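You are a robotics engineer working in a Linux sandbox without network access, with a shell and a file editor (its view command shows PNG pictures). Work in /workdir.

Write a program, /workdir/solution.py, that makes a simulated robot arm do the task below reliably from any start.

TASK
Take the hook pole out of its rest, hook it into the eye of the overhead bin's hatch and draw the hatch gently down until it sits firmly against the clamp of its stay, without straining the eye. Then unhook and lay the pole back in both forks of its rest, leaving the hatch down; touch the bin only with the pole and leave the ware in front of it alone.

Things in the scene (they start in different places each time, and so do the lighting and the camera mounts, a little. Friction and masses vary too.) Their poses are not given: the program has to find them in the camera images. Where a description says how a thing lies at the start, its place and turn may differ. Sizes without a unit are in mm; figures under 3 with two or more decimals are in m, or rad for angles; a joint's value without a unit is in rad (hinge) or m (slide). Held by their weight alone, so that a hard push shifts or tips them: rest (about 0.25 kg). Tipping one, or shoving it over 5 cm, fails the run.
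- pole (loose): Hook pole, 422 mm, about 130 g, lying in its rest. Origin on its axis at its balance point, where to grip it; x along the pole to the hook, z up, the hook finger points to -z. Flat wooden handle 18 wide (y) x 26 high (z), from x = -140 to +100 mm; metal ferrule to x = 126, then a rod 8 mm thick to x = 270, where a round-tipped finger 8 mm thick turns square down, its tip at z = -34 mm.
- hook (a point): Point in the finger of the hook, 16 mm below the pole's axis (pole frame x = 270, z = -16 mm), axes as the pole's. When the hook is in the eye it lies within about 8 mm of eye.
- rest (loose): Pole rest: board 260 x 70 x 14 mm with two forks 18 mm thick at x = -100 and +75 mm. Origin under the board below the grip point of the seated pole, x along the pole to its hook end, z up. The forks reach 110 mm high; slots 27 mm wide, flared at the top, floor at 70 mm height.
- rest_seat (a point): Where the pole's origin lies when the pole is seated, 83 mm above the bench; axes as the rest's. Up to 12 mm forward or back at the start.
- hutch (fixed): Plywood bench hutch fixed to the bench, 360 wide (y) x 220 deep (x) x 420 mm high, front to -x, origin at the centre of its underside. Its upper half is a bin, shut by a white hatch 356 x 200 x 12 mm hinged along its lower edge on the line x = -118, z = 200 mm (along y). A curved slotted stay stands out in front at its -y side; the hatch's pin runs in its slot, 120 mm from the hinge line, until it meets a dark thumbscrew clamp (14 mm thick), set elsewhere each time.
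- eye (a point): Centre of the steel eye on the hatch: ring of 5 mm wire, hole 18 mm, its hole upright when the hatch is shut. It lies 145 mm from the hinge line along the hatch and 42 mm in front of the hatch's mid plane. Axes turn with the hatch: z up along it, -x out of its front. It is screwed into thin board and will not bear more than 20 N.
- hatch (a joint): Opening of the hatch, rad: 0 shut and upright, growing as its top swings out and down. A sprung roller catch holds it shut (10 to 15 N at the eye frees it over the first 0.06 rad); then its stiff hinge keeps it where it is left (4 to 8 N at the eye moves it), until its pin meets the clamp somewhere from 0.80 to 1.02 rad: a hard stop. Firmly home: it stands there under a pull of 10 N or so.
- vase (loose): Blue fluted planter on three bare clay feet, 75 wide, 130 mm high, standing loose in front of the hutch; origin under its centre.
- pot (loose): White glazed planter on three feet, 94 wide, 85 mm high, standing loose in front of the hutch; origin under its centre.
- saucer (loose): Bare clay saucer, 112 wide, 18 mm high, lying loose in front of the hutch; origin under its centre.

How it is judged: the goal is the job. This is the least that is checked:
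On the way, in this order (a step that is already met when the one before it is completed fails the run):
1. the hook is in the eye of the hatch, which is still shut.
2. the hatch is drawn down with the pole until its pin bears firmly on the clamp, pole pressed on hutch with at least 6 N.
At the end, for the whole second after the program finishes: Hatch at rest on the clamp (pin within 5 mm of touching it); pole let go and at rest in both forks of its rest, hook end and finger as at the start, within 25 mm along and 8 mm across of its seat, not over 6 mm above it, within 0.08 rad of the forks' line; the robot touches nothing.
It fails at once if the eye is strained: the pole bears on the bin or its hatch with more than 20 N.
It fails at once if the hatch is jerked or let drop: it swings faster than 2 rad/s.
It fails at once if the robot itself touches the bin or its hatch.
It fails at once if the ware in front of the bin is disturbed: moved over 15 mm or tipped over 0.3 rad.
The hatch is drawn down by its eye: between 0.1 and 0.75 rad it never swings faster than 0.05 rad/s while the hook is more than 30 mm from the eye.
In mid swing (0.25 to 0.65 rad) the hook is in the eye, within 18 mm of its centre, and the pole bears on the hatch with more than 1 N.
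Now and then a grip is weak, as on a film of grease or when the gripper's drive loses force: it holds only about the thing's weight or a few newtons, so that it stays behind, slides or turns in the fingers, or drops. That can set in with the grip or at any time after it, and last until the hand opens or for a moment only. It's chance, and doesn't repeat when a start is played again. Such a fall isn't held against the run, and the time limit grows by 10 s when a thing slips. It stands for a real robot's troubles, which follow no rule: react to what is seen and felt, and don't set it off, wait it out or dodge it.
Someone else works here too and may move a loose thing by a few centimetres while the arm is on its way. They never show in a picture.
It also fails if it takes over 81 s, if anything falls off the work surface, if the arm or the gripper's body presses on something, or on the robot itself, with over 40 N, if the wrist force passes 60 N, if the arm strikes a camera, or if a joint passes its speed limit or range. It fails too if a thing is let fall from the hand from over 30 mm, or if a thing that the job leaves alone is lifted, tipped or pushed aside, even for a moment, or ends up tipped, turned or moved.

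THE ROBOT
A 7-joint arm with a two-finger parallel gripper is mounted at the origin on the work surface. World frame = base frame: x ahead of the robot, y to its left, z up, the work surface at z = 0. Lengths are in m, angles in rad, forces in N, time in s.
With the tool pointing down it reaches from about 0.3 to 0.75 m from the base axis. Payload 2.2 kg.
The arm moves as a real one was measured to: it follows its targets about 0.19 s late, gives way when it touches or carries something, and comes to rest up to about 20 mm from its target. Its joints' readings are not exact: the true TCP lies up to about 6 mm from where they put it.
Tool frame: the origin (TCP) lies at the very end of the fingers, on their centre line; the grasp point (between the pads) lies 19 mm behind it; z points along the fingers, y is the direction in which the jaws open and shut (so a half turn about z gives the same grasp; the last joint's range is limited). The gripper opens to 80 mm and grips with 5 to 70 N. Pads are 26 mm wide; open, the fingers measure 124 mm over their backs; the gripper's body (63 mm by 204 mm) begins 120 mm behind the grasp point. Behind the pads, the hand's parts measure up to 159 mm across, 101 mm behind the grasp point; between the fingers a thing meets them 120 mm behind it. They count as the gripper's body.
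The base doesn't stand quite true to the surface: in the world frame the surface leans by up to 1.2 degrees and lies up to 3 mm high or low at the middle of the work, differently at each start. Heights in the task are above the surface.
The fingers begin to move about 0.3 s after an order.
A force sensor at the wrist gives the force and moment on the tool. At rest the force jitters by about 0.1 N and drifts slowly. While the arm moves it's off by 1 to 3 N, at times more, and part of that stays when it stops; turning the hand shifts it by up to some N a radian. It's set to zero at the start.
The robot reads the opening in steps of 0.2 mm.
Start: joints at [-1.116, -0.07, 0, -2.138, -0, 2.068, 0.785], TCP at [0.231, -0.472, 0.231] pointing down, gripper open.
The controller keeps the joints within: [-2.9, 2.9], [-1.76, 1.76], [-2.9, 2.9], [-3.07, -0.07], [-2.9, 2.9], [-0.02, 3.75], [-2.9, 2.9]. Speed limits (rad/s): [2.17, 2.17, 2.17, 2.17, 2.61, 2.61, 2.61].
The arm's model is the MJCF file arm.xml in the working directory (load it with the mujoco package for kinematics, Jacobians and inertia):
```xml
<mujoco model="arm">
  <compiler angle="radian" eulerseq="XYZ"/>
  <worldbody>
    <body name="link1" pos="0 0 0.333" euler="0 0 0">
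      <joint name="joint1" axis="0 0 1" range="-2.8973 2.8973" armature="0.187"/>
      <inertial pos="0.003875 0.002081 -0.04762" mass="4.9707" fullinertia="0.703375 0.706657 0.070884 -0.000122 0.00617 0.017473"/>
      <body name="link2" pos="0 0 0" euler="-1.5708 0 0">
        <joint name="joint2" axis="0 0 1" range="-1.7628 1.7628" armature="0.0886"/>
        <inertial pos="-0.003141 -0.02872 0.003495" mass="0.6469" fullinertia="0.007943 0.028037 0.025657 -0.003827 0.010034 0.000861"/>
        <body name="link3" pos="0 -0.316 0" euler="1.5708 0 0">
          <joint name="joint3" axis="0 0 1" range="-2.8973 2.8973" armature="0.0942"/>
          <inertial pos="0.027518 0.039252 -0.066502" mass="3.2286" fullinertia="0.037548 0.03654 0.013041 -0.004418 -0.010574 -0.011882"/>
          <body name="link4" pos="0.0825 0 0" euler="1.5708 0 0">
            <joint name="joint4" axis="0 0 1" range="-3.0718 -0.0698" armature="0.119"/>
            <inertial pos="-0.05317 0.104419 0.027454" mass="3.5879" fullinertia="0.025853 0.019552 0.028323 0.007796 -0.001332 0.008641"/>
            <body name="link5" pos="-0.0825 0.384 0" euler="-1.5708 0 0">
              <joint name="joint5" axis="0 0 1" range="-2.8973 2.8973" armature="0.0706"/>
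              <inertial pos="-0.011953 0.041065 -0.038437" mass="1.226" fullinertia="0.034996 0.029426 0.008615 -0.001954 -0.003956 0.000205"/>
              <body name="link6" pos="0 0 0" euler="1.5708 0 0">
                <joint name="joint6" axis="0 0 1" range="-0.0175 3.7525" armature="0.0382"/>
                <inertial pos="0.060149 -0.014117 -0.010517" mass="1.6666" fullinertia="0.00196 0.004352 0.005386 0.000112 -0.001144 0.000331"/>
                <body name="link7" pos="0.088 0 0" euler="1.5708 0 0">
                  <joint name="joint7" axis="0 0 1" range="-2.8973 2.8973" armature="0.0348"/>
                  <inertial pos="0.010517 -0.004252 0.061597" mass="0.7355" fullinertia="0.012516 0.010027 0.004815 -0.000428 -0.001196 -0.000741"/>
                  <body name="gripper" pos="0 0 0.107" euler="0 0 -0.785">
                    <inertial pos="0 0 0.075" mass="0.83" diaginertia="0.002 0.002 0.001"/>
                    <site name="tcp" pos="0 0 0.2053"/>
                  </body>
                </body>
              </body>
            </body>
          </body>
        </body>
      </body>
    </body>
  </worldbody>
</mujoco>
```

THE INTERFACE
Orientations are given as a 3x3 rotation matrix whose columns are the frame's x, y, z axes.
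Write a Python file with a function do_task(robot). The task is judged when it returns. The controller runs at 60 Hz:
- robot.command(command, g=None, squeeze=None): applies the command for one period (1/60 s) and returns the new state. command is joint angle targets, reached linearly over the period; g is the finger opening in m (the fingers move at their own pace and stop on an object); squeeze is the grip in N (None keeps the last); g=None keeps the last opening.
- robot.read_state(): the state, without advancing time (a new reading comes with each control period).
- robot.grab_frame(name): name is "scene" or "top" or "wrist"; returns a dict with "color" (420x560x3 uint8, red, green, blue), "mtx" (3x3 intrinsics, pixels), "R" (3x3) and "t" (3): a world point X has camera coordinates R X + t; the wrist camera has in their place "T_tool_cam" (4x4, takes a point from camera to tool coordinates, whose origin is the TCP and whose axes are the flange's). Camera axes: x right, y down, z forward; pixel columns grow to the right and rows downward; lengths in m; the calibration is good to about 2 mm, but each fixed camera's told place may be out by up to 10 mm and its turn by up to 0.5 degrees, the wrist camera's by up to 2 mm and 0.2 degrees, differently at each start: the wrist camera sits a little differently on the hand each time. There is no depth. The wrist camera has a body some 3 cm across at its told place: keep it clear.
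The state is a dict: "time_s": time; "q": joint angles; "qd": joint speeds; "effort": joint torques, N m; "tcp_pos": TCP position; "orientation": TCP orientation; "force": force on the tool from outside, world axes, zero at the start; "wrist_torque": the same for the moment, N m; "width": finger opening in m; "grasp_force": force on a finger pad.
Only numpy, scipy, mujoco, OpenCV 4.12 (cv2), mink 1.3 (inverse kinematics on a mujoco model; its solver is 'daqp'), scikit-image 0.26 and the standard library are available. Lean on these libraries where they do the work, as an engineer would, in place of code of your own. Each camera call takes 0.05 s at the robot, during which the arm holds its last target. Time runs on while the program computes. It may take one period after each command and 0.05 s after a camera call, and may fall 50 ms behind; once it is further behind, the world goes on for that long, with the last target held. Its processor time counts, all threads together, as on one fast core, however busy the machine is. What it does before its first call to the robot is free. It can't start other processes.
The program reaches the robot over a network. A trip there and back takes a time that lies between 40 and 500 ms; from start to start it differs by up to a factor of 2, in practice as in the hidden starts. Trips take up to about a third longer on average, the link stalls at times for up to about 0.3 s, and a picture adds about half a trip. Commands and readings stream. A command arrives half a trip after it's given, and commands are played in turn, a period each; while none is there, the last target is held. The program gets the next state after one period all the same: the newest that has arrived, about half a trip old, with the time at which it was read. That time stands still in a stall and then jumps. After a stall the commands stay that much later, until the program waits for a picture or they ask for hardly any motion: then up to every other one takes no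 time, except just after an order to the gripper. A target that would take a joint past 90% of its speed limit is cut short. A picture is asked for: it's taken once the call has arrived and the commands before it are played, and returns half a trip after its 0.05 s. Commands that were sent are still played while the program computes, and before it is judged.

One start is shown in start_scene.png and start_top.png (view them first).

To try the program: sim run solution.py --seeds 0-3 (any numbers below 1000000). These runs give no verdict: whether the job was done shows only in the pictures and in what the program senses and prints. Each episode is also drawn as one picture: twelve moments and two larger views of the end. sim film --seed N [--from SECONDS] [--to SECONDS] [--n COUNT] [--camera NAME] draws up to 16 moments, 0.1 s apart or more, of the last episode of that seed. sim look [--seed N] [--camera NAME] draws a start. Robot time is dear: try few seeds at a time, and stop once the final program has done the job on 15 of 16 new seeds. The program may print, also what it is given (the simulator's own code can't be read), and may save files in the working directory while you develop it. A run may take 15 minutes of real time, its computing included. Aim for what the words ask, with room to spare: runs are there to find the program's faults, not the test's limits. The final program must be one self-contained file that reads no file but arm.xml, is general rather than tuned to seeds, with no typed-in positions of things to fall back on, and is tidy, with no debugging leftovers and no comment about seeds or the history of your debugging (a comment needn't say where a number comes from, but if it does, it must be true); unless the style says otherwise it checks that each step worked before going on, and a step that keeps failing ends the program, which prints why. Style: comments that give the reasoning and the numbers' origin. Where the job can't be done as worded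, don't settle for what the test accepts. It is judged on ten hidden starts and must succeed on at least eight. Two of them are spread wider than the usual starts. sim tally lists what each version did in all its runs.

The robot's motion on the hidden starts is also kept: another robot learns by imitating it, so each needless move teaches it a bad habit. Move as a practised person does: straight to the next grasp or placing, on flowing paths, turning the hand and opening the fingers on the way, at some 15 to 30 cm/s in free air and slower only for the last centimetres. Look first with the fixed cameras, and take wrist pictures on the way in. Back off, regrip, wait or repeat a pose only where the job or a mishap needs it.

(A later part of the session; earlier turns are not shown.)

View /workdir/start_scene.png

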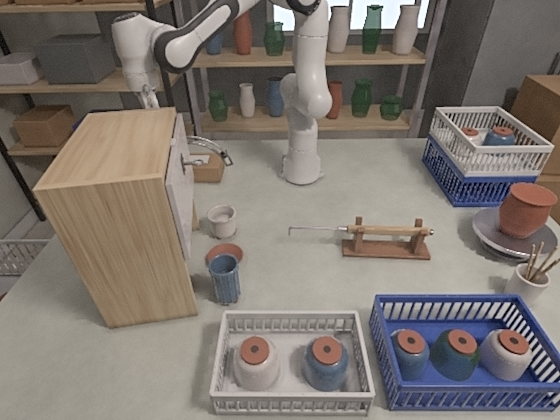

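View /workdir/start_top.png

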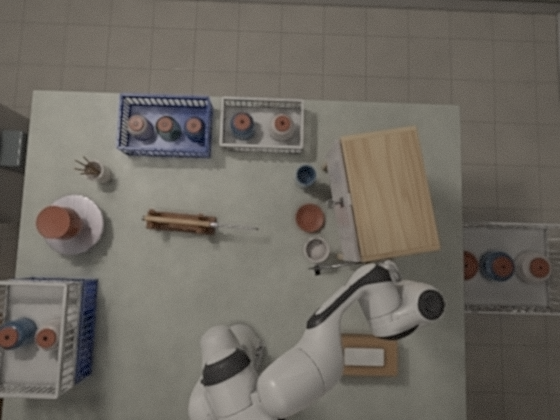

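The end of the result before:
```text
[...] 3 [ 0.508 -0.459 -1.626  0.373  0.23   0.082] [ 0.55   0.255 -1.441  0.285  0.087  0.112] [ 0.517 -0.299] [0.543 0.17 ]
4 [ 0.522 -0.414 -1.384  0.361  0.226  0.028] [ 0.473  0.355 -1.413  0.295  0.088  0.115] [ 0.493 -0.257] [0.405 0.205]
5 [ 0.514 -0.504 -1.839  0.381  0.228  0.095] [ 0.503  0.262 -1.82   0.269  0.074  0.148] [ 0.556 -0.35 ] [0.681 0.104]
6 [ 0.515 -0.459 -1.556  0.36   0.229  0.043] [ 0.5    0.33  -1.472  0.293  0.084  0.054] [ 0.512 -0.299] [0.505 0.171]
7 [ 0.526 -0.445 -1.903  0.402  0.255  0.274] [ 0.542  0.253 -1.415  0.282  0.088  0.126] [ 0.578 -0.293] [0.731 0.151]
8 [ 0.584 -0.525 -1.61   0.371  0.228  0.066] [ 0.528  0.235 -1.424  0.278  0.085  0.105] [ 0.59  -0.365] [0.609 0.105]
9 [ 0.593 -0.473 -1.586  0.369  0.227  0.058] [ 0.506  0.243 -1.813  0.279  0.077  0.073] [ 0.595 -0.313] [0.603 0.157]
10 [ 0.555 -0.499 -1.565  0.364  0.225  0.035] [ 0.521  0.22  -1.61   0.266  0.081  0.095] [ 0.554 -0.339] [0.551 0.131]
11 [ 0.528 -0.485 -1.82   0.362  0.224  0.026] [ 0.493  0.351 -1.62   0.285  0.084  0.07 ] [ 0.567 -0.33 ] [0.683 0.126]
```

```bash
cd /workdir; cat > dev/exp1.py <<'E'
import pickle,time,numpy as np,mujoco,mink,cv2
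from scipy.spatial.transform import Rotation as Rot
from scipy.interpolate import CubicSpline
E
sed -n '2,/^    return out/p' dev/coarse.py >> dev/exp1.py; cat >> dev/exp1.py <<'E'
M=mujoco.MjModel.from_xml_path('arm.xml')
def do_task(robot):
    cfg=mink.Configuration(M); T=mink.FrameTask('tcp','site',1.,.3); P=mink.PostureTask(M,cost=np.array([0,0,1e-2,0,0,0,0])+1e-4)
    s=robot.read_state(); cfg.update(s['q']); P.set_target(s['q'])
    log=[];pics=[]
    def pic(n):
        f=robot.grab_frame(n); f['name']=n; f['s']=robot.read_state(); f['k']=len(log); pics.append(f); return f
    pic('scene'); o=coarse(pic('top'))
    def Rm(yaw,ph=0): return Rot.from_euler('ZYX',[yaw+np.pi,ph,np.pi]).as_matrix()
    cur=[None]
    def step(x,g=None,sq=None):
        T.set_target(mink.SE3.from_rotation_and_translation(mink.SO3.from_matrix(Rm(x[3],x[4])),x[:3]))
        for _ in range(2): cfg.integrate_inplace(mink.solve_ik(cfg,[T,P],1.,'daqp',1e-6),1.)
        s=robot.command(cfg.q.copy(),g,sq); log.append((cfg.q.copy(),x.copy(),s)); cur[0]=x
    def go(pts,dur,g=None):
        pts=np.array([cur[0]]+pts,float); d=np.r_[0,np.cumsum(np.linalg.norm(np.diff(pts[:,:3],axis=0),axis=1))]
        c=CubicSpline(d/d[-1],pts,bc_type='natural'); n=int(dur*60)
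        for k in range(1,n+1):
            u=k/n; step(c(u**3*(10-15*u+6*u*u)),g)
    def wait(t,g=None,sq=None):
        for _ in range(int(t*60)): step(cur[0],g,sq)
    cur[0]=np.r_[s['tcp_pos'],-1.116-np.pi,0]
    r=o['rest']; h=o['hutch']; u=np.array([np.cos(h[2]),np.sin(h[2])])
    c=r[:2]-np.array([.008,.012])
    go([[.27,-.2,.28,-3.4,0],[*c,.22,r[2],0]],4.5)
    wait(1); pic('wrist');pic('scene');pic('top')
    go([[*c,.14,r[2],0]],1,.05); wait(1); pic('wrist')
    go([[*c,.064,r[2],0]],1); wait(1); pic('wrist');pic('scene')
    g=cur[0].copy()
    wait(1.2,0,70); pic('wrist')
    go([[*c,.16,r[2],0]],1); wait(.7); pic('wrist');pic('scene');pic('top')
    e=h[:2]-.16*u
    hv=np.r_[e-u*.29,.345+.06-.04-.019,h[2],.15]
    go([hv],2.5); wait(1); pic('wrist');pic('scene');pic('top')
    for ax in range(3):
        d=np.zeros(5); d[ax]=.012
        go([hv+d],1.2); wait(.5); go([hv],1.2); wait(.5)
    pic('scene');pic('top')
    pickle.dump((log,pics,o),open('/workdir/data/exp1.pkl','wb'))
E
sim run dev/exp1.py --seeds 0
```

```text
seed 0: ran (30.55 s, 0.07 s of it while the program computed)
  peaks (forces smoothed over 0.04 s; joint_speed as a share of its limit): {'wrist_N': 2.58, 'joint_speed': 0.46}
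seed 0 drawn, picture: /workdir/pics/film_13_0.png
1 run
```

View /workdir/pics/film_13_0.png

```bash
cd /workdir; cat > dev/plot.py <<'E'
import numpy as np,cv2
COL=[(0,0,220),(0,150,0),(220,0,0),(0,150,220),(200,0,200),(200,180,0),(0,0,0)]
def plot(fn,panels,W=1700,H=230,marks=()):
    out=[]
    for name,t,Y in panels:
        Y=np.asarray(Y,float); Y=Y.reshape(len(Y),-1); im=np.full((H,W,3),255,np.uint8)
        lo,hi=np.nanmin(Y),np.nanmax(Y); hi+=1e-9
        X=lambda t_:70+(t_-t[0])/(t[-1]-t[0])*(W-80); Z=lambda y:H-18-(y-lo)/(hi-lo)*(H-30)
        st=10**np.floor(np.log10((hi-lo)/2.5)); st*=5 if (hi-lo)/st>15 else 2 if (hi-lo)/st>8 else 1
        for y in np.arange(np.ceil(lo/st)*st,hi,st):
            cv2.line(im,(70,int(Z(y))),(W,int(Z(y))),(220,)*3); cv2.putText(im,'%.4g'%round(y,8),(2,int(Z(y))+4),0,.45,(0,0,0))
        for x in np.arange(np.ceil(t[0]),t[-1]):
            cv2.line(im,(int(X(x)),0),(int(X(x)),H-16),(220,)*3); cv2.putText(im,'%d'%x,(int(X(x))-5,H-3),0,.45,(0,0,0))
        for j in range(Y.shape[1]): cv2.polylines(im,[np.int32(np.c_[X(t),Z(Y[:,j])]*16)],False,COL[j%7],1,cv2.LINE_AA,4)
        cv2.putText(im,name,(80,16),0,.55,(0,0,0)); out.append(im)
    cv2.imwrite(fn,np.vstack(out))
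E
python -c "
import sys;sys.path.insert(0,'dev')
from plot import *;import pickle
log,pics,o=pickle.load(open('data/exp1.pkl','rb'))
g=lambda k:np.array([l[2][k] for l in log]); t=g('time_s'); qc=np.array([l[0] for l in log]); x=np.array([l[1] for l in log])
plot('m.png',[('q',t,g('q')),('qc-q clip',t,np.clip(qc-g('q'),-.03,.03)),('x-tcp',t,np.clip(x[:,:3]-g('tcp_pos'),-.02,.02)),('F',t,g('force')),('M',t,g('wrist_torque')),('w',t,np.c_[g('width')*1000,g('grasp_force')]),('eff',t,g('effort'))])
print([(p['name'],round(p['s']['time_s'],2)) for p in pics]); print(g('width')[-1],g('grasp_force')[-1])
im=[p['color'] for p in pics[2:]]; im+=[im[0]*0]*(16-len(im))
cv2.imwrite('m2.png',np.vstack([np.hstack(im[i:i+4]) for i in range(0,16,4)])[...,::-1])
"
```

View /workdir/m.png

View /workdir/m2.png

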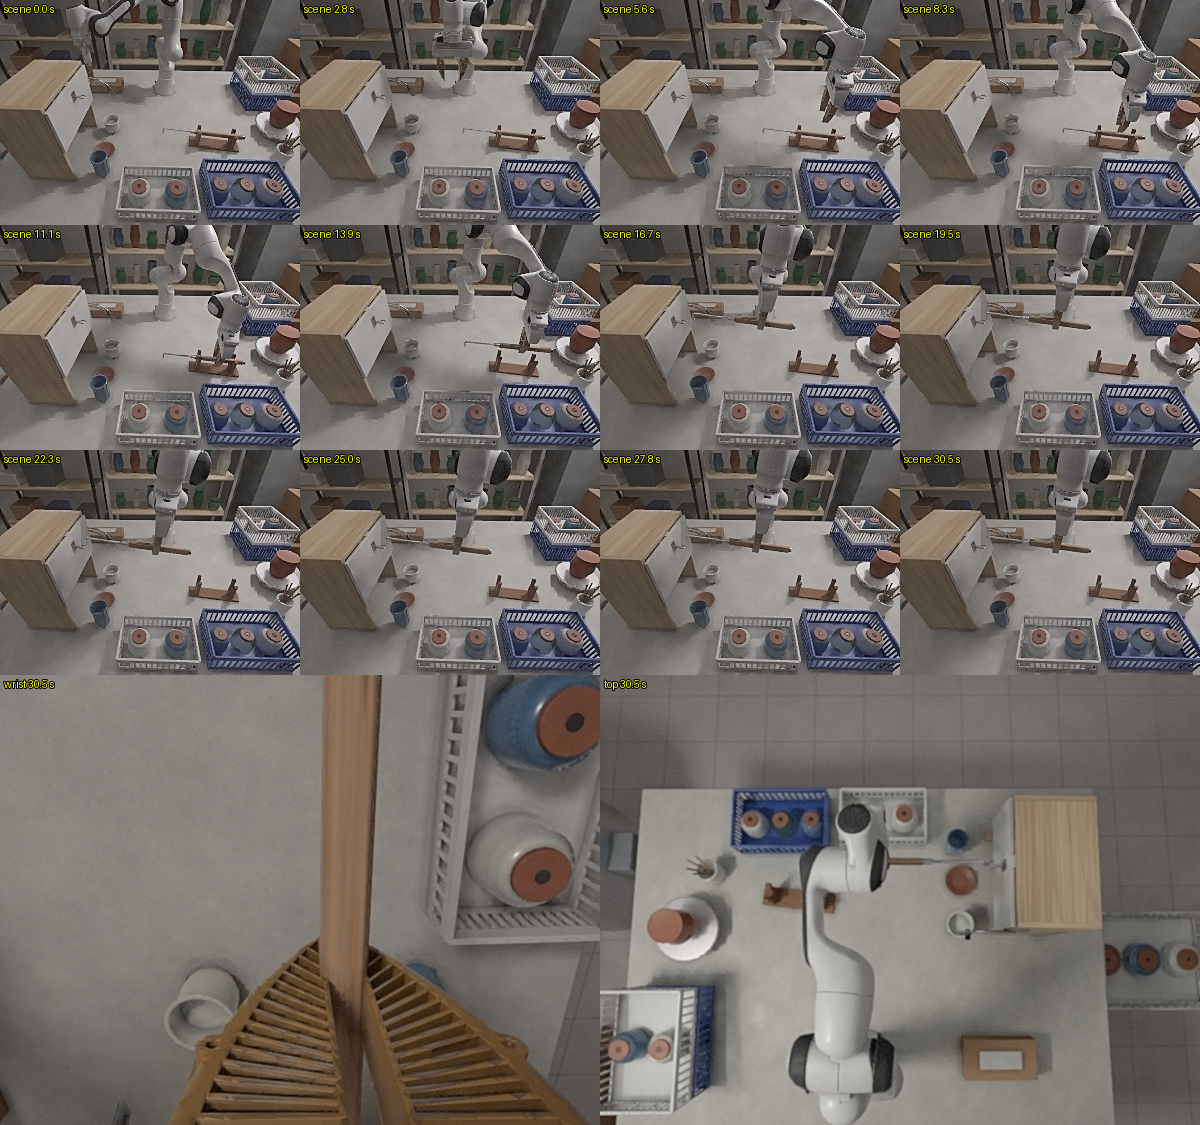

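```text
[('scene', 0.13), ('top', 0.27), ('wrist', 5.97), ('scene', 6.13), ('top', 6.31), ('wrist', 8.47), ('wrist', 10.63), ('scene', 10.83), ('wrist', 12.22), ('wrist', 14.08), ('scene', 14.26), ('top', 14.43), ('wrist', 18.09), ('scene', 18.27), ('top', 18.5), ('scene', 28.96), ('top', 29.14)]
0.014094 70.00032697544157
```

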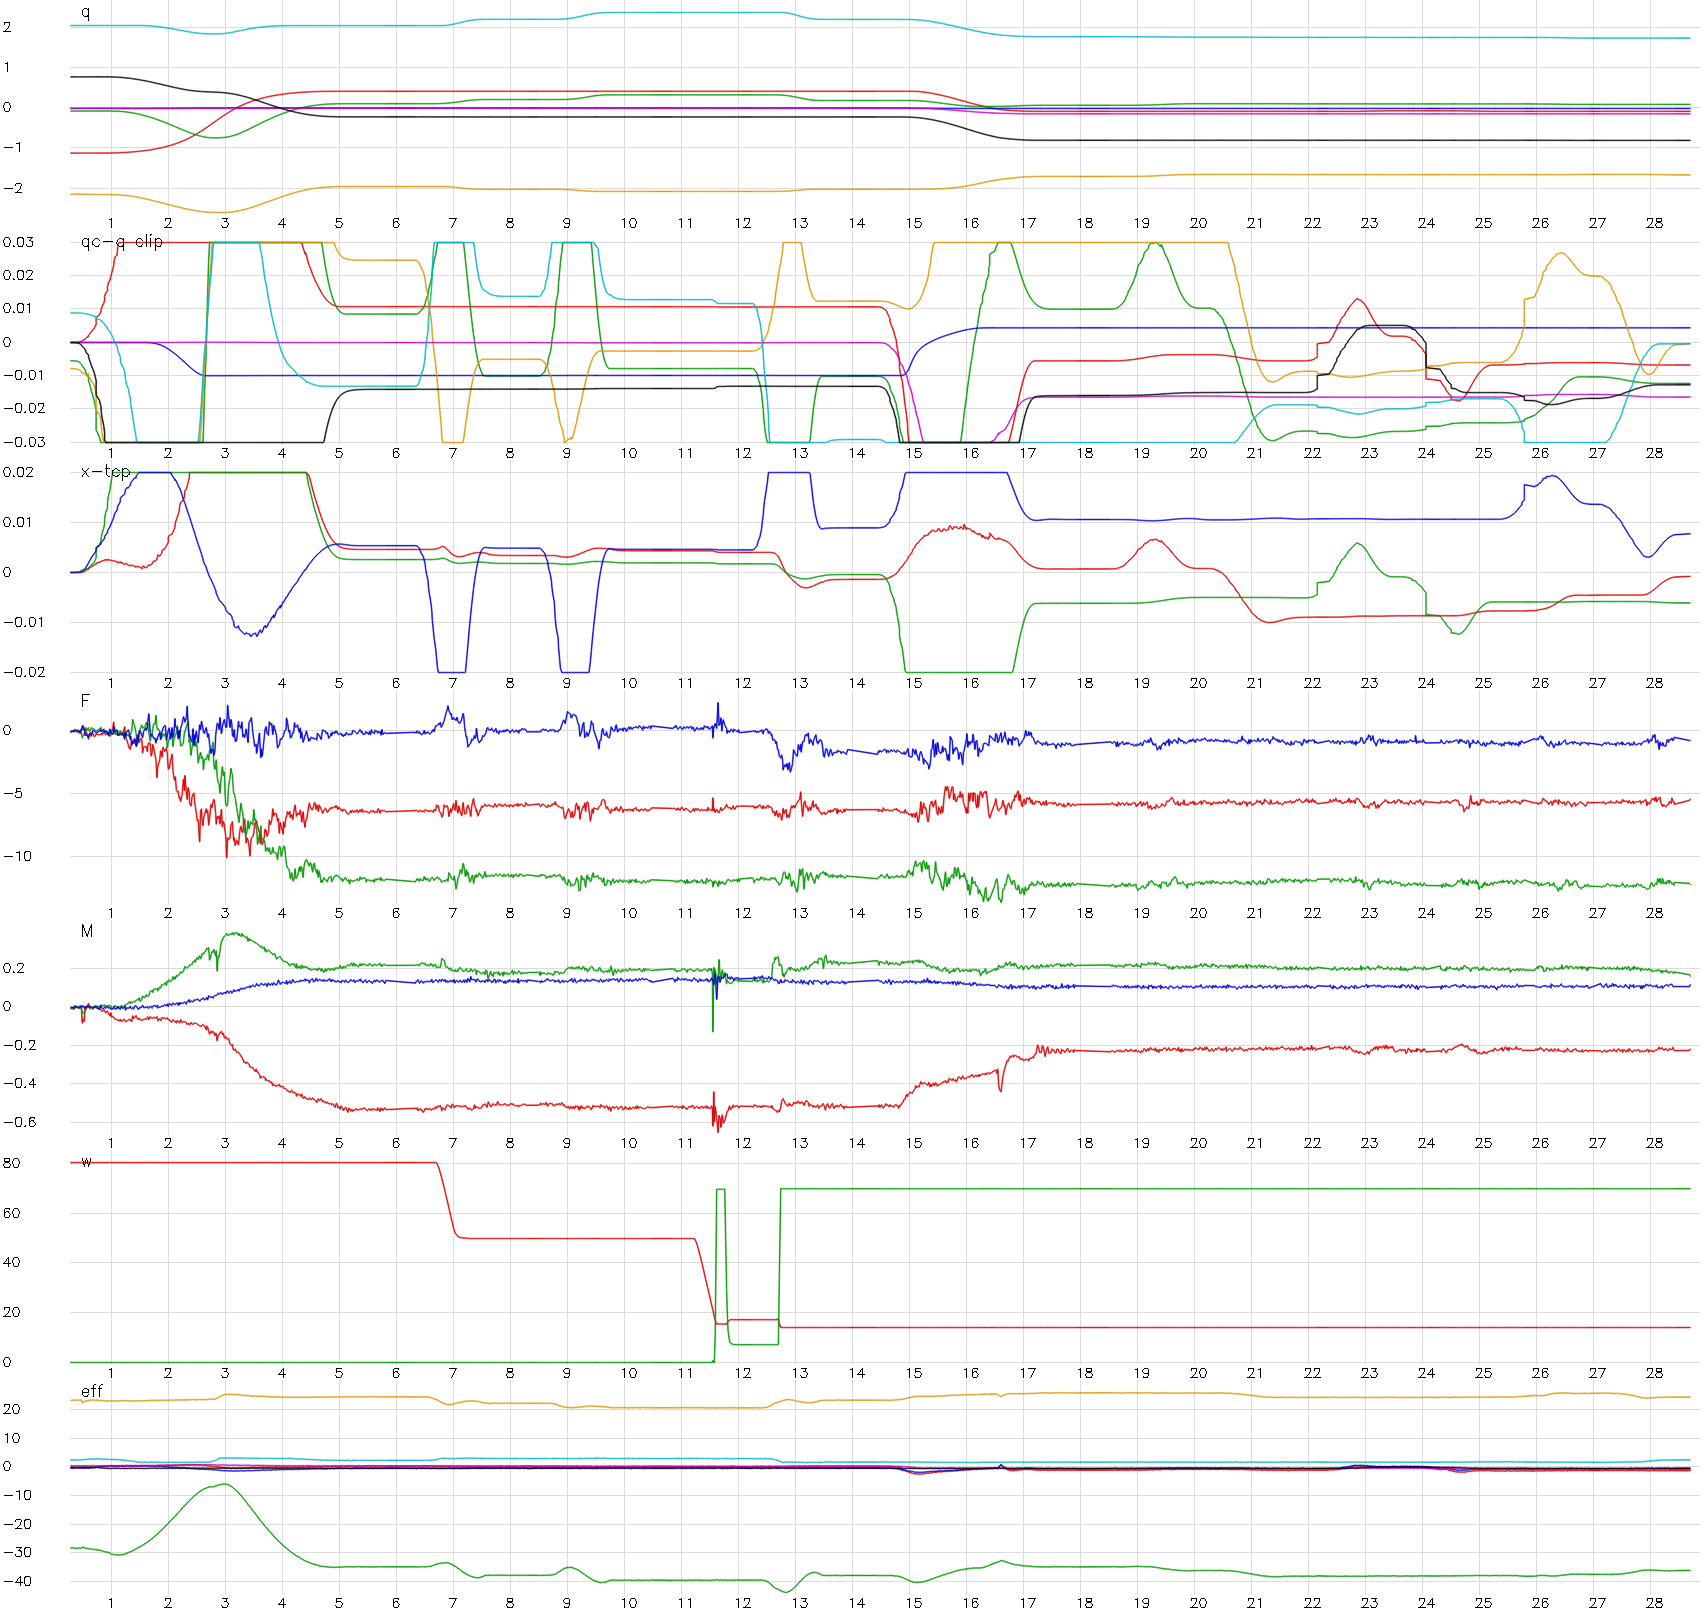

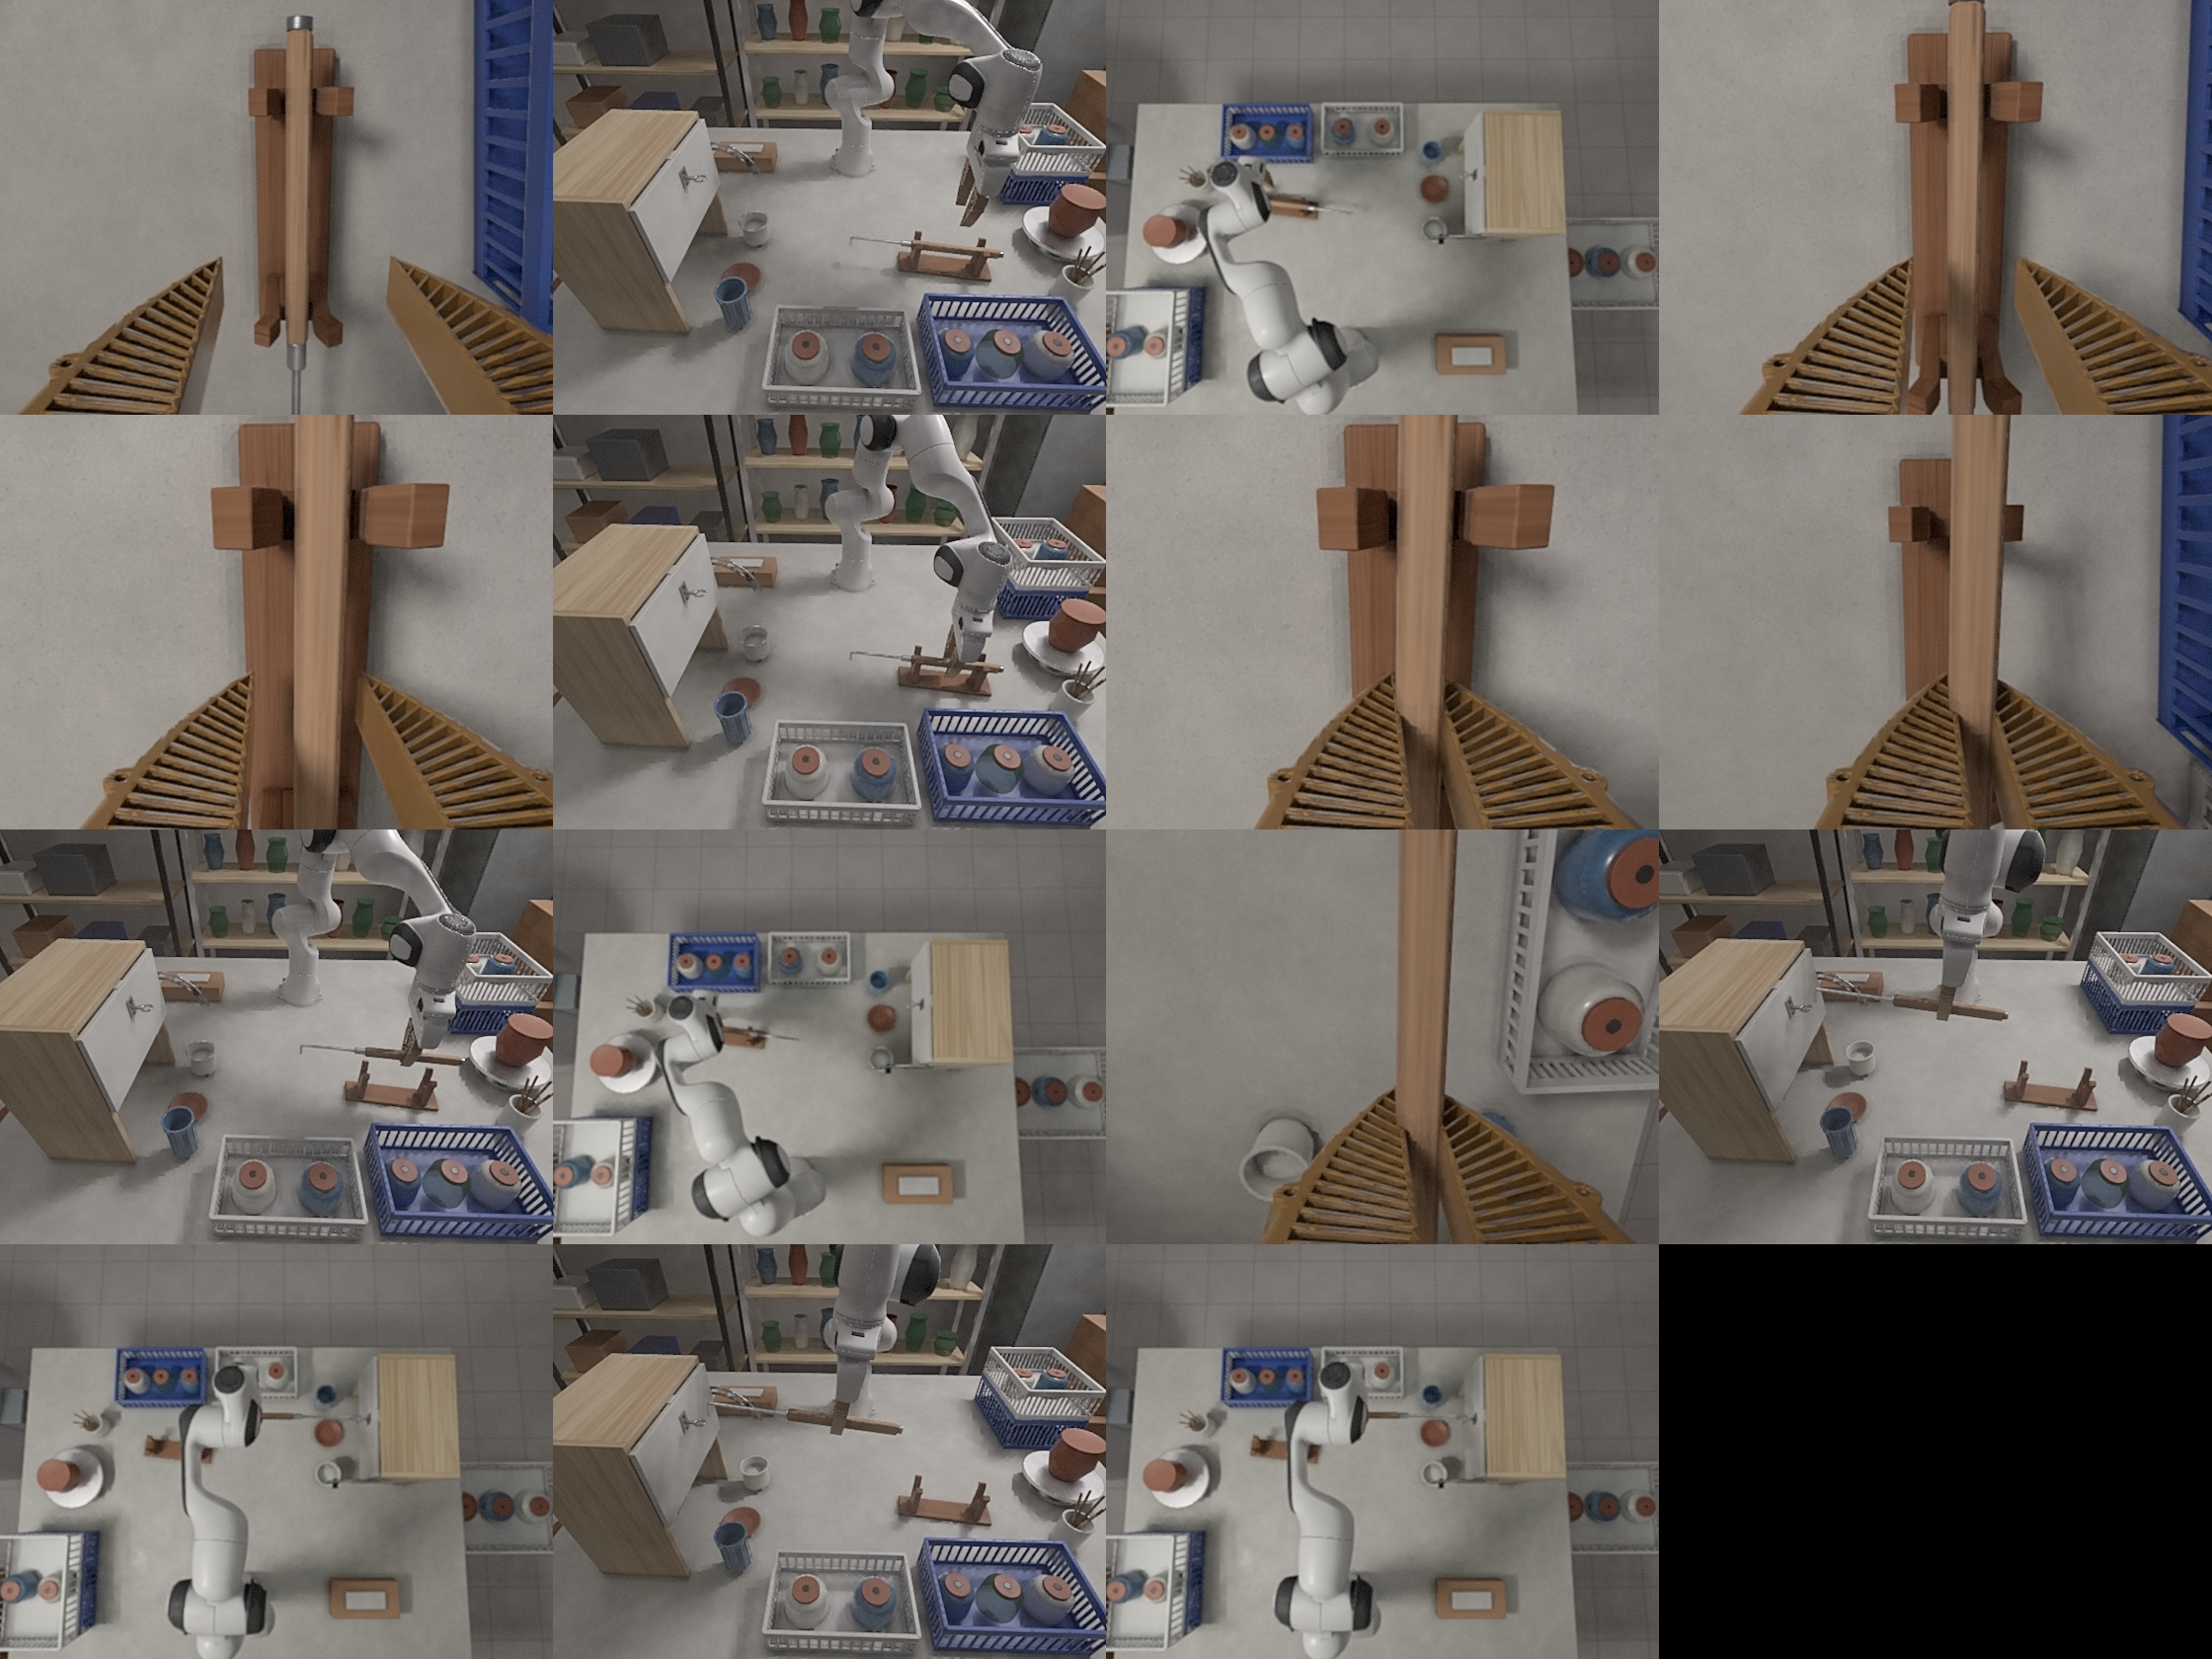

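```bash
cd /workdir; cat > dev/ident.py <<'E'
import sys;sys.path.insert(0,'dev')
from plot import *;import pickle,mujoco
np.set_printoptions(precision=3,suppress=True,linewidth=160)
log,pics,o=pickle.load(open('data/exp1.pkl','rb'))
g=lambda k:np.array([l[2][k] for l in log]); t=g('time_s'); qc=np.array([l[0] for l in log]); q=g('q'); qd=g('qd'); ef=g('effort')
print(np.round(np.diff(t)[:60]*60,1)); print(np.round(np.diff(t)[330:360]*60,1))
M=mujoco.MjModel.from_xml_path('arm.xml'); D=mujoco.MjData(M)
G=[];Js=[]
for a in q:
    D.qpos[:]=a; mujoco.mj_forward(M,D); G.append(D.qfrc_bias.copy()); J=np.zeros((6,7)); mujoco.mj_jacSite(M,D,J[:3],J[3:],0); Js.append(J)
G=np.array(G);Js=np.array(Js); tau=ef-G
plot('m.png',[('j%d tau, err*100'%(j+1),t,np.c_[tau[:,j],np.clip((qc-q)[:,j]*100,-4,4),np.clip(qd[:,j]*30,-2,2)]) for j in range(7)])
print(np.std(q[300:330],0)*1000,np.std(qd[300:330],0),np.std(ef[300:330],0))
# force bias
R=g('orientation');F=g('force')
m=t<11
A=(R-R[0])[m].reshape(-1,3); b=np.linalg.lstsq(A,F[m].ravel(),rcond=None)[0]; print(b,np.std(F[m]-(R-R[0])[m]@b,0))
E
python dev/ident.py
```

View /workdir/m.png

```text
[3.5 0.5 1.  2.  1.  1.  1.  0.5 1.  1.  0.5 1.5 1.  0.5 1.  2.  0.  1.  1.  1.  1.5 1.5 1.  1.  0.  0.  0.  3.5 1.5 0.5 1.  1.5 1.  0.  1.  2.  0.  1.  1.5
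 1.  1.  1.  1.  0.5 1.  2.  0.5 0.5 1.5 1.  0.  1.  2.  1.5 0.5 0.5 1.  2.  1.  1. ]
[0.5 1.  1.  1.  0.5 1.  1.  2.  1.  1.  0.5 1.  1.5 0.5 1.  1.5 1.  0.5 1.  1.  1.5 1.  1.  1.  1.  1.  1.  0.5 1.  1.5]
[0.001 0.002 0.001 0.001 0.002 0.002 0.03 ] [0.001 0.001 0.001 0.001 0.001 0.001 0.001] [0.051 0.04  0.043 0.033 0.046 0.028 0.032]
[-5.542 -4.159 -4.109] [0.489 0.461 0.565]
```

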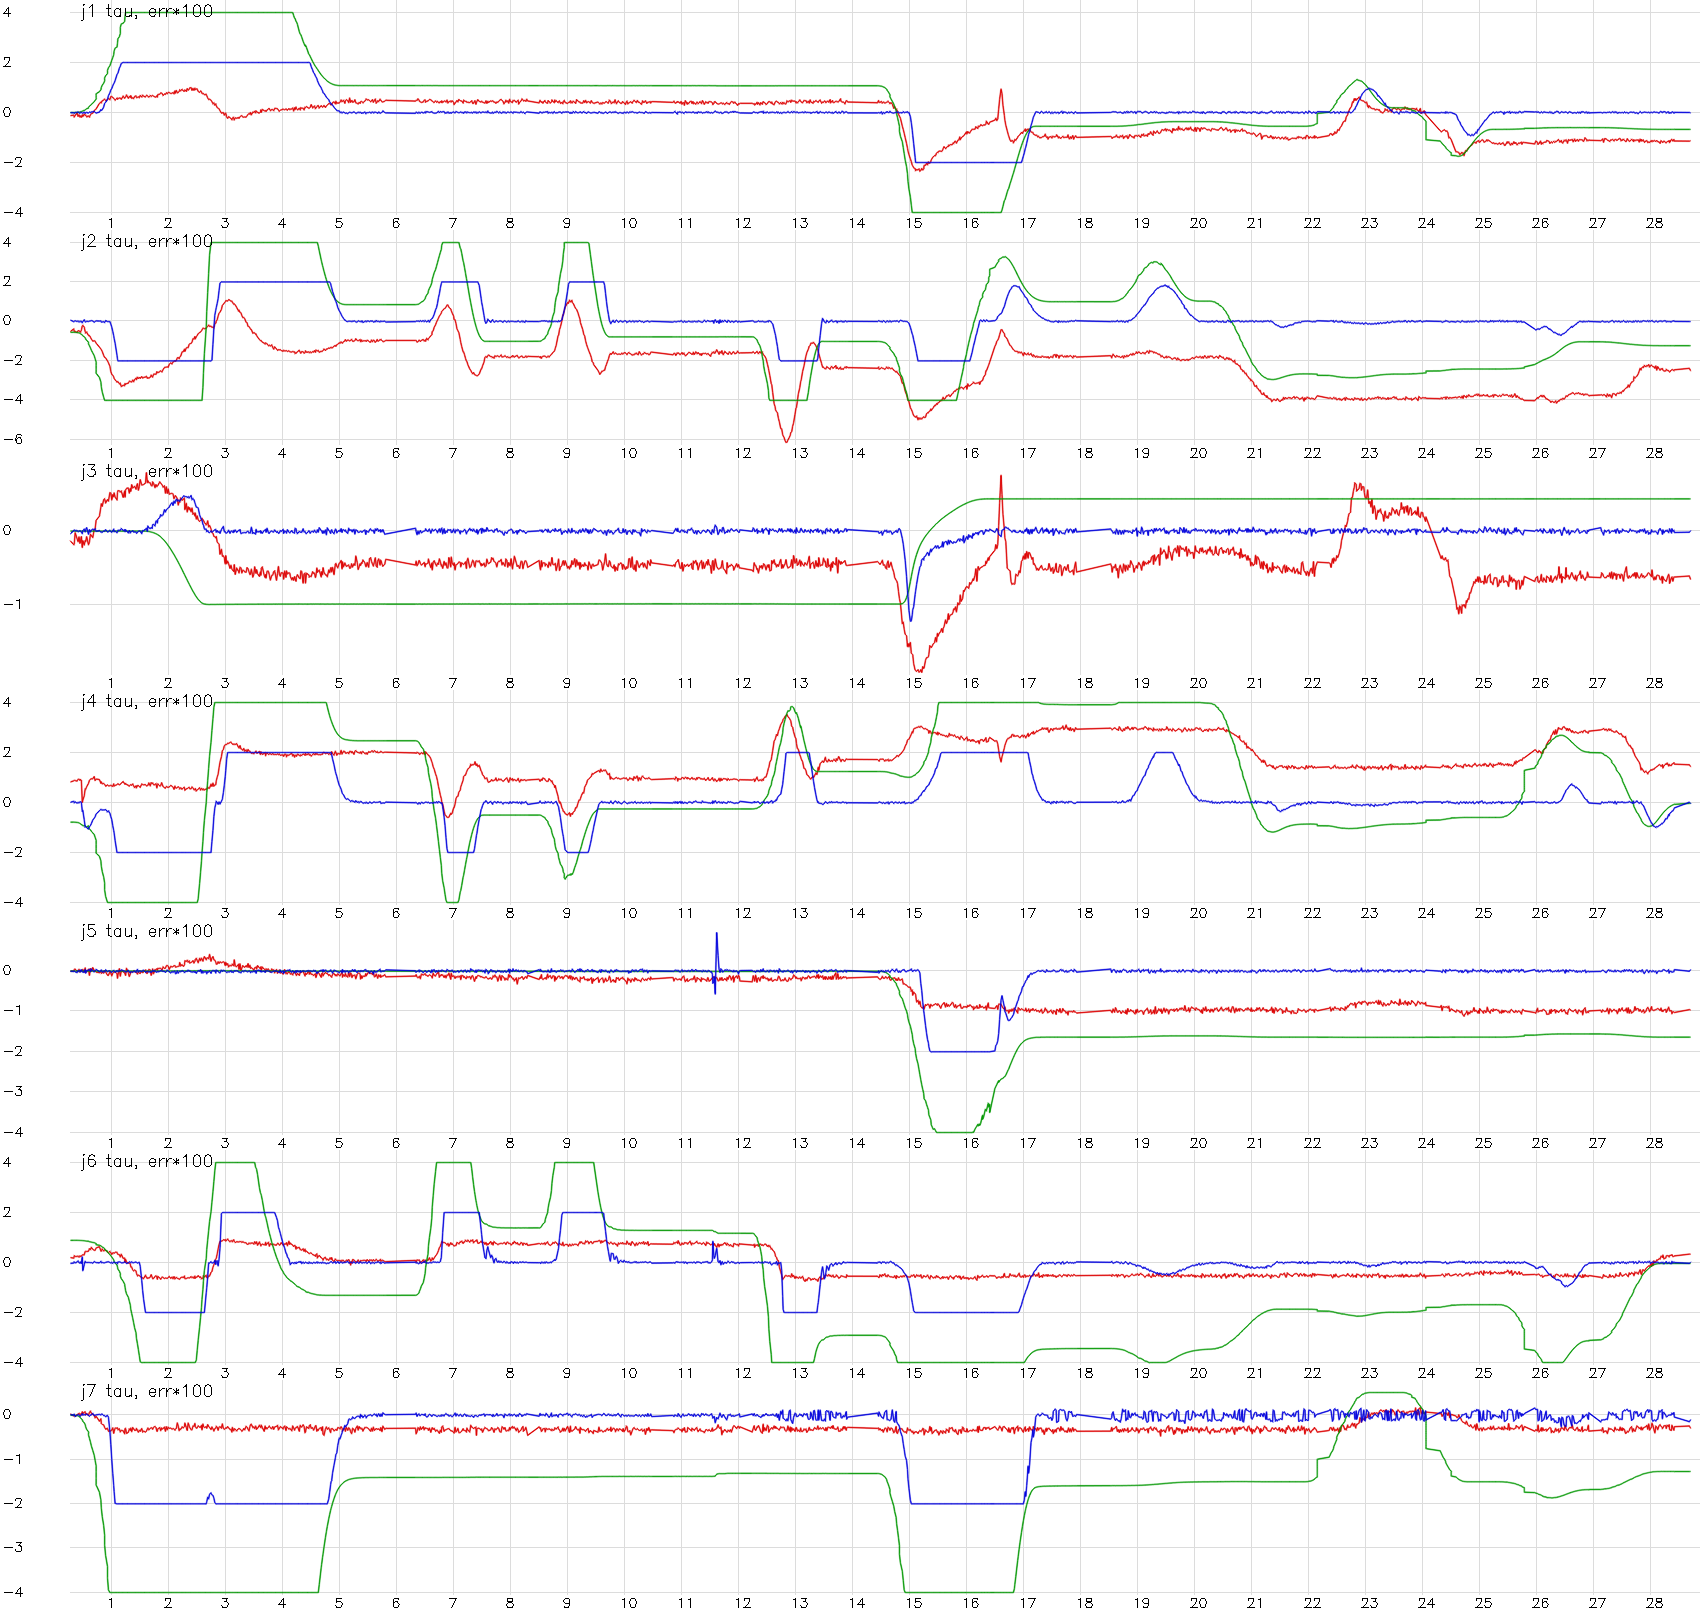

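```bash
cd /workdir; cat >> dev/ident.py <<'E'
# command k is issued at about tc[k]
k=np.arange(len(t)); seg=np.searchsorted([p['k'] for p in pics],k,side='right')
tc=np.zeros(len(t))
for s in np.unique(seg):
    m=seg==s; tc[m]=k[m]/60+np.percentile(t[m]-k[m]/60,80)
ok=(np.abs(t-tc)<.03)&(t<22)
for lag in (0.02,.04,.06,.08,.1,.12,.15):
    e=np.array([np.interp(t-lag,tc,qc[:,j]) for j in range(7)]).T-q
    rows=[]
    for i in np.where(ok)[0]:
        J=Js[i]; 
        rows.append(np.c_[np.diag(e[i]),J[:3].T@J[:3]@e[i],J[3:].T@J[3:]@e[i],-np.diag(qd[i]),-J[:3].T@J[:3]@qd[i],-J[3:].T@J[3:]@qd[i],J[2],np.eye(7)])
    A=np.vstack(rows); y=tau[ok].ravel(); x=np.linalg.lstsq(A,y,rcond=None)[0]
    print(lag,np.std((y-A@x).reshape(-1,7),0),'\n',x[:9],x[9:18],x[18:])
E
python dev/ident.py | tail -14
```

```text
0.02 [0.332 0.524 0.19  0.537 0.204 0.41  0.098] 
 [ 19.689  19.056  40.904  11.527  24.089  17.974   6.98  104.762  -6.34 ] [ 6.055  4.625  6.804  4.275  8.579  3.676  1.592 17.634 -1.523] [ 3.815  0.06   0.826 -0.02  -0.643 -0.316 -0.192 -0.315]
0.04 [0.299 0.494 0.184 0.512 0.2   0.399 0.101] 
 [ 23.504  21.909  43.288  12.846  24.425  20.402   8.476 117.945  -7.742] [ 6.652  5.238  5.478  4.678  8.071  4.174  1.824 19.002 -1.754] [ 3.517  0.075  0.726  0.022 -0.564 -0.328 -0.149 -0.314]
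0.06 [0.263 0.461 0.177 0.484 0.195 0.389 0.103] 
 [ 27.627  25.334  45.956  14.024  24.62   23.031  10.304 132.895  -9.373] [ 7.168  5.924  3.821  5.006  7.481  4.648  2.072 20.269 -1.982] [ 3.207  0.093  0.629  0.07  -0.483 -0.342 -0.103 -0.313]
0.08 [0.227 0.424 0.17  0.456 0.19  0.378 0.104] 
 [ 31.75   29.431  48.883  14.959  24.66   25.796  12.496 149.433 -11.227] [ 7.517  6.679  1.729  5.231  6.817  5.066  2.323 21.292 -2.191] [ 2.898  0.116  0.541  0.124 -0.404 -0.36  -0.057 -0.309]
0.1 [0.195 0.386 0.163 0.428 0.183 0.369 0.104] 
 [ 35.394  34.292  52.005  15.548  24.543  28.614  15.043 167.113 -13.285] [ 7.6    7.491 -0.903  5.332  6.092  5.394  2.553 21.891 -2.365] [ 2.613  0.146  0.473  0.182 -0.336 -0.379 -0.013 -0.303]
0.12 [0.176 0.349 0.159 0.403 0.176 0.362 0.104] 
 [ 37.958  39.904  55.165  15.712  24.282  31.357  17.838 184.95  -15.484] [ 7.335  8.311 -4.095  5.296  5.328  5.59   2.722 21.826 -2.48 ] [ 2.383  0.183  0.44   0.243 -0.288 -0.4    0.026 -0.296]
0.15 [0.188 0.31  0.159 0.377 0.164 0.355 0.1  ] 
 [ 38.985  49.475  59.536  15.113  23.675  35.075  22.053 209.279 -18.837] [ 6.305  9.401 -9.897  4.995  4.17   5.578  2.767 20.064 -2.497] [ 2.23   0.249  0.489  0.332 -0.283 -0.433  0.068 -0.285]
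```

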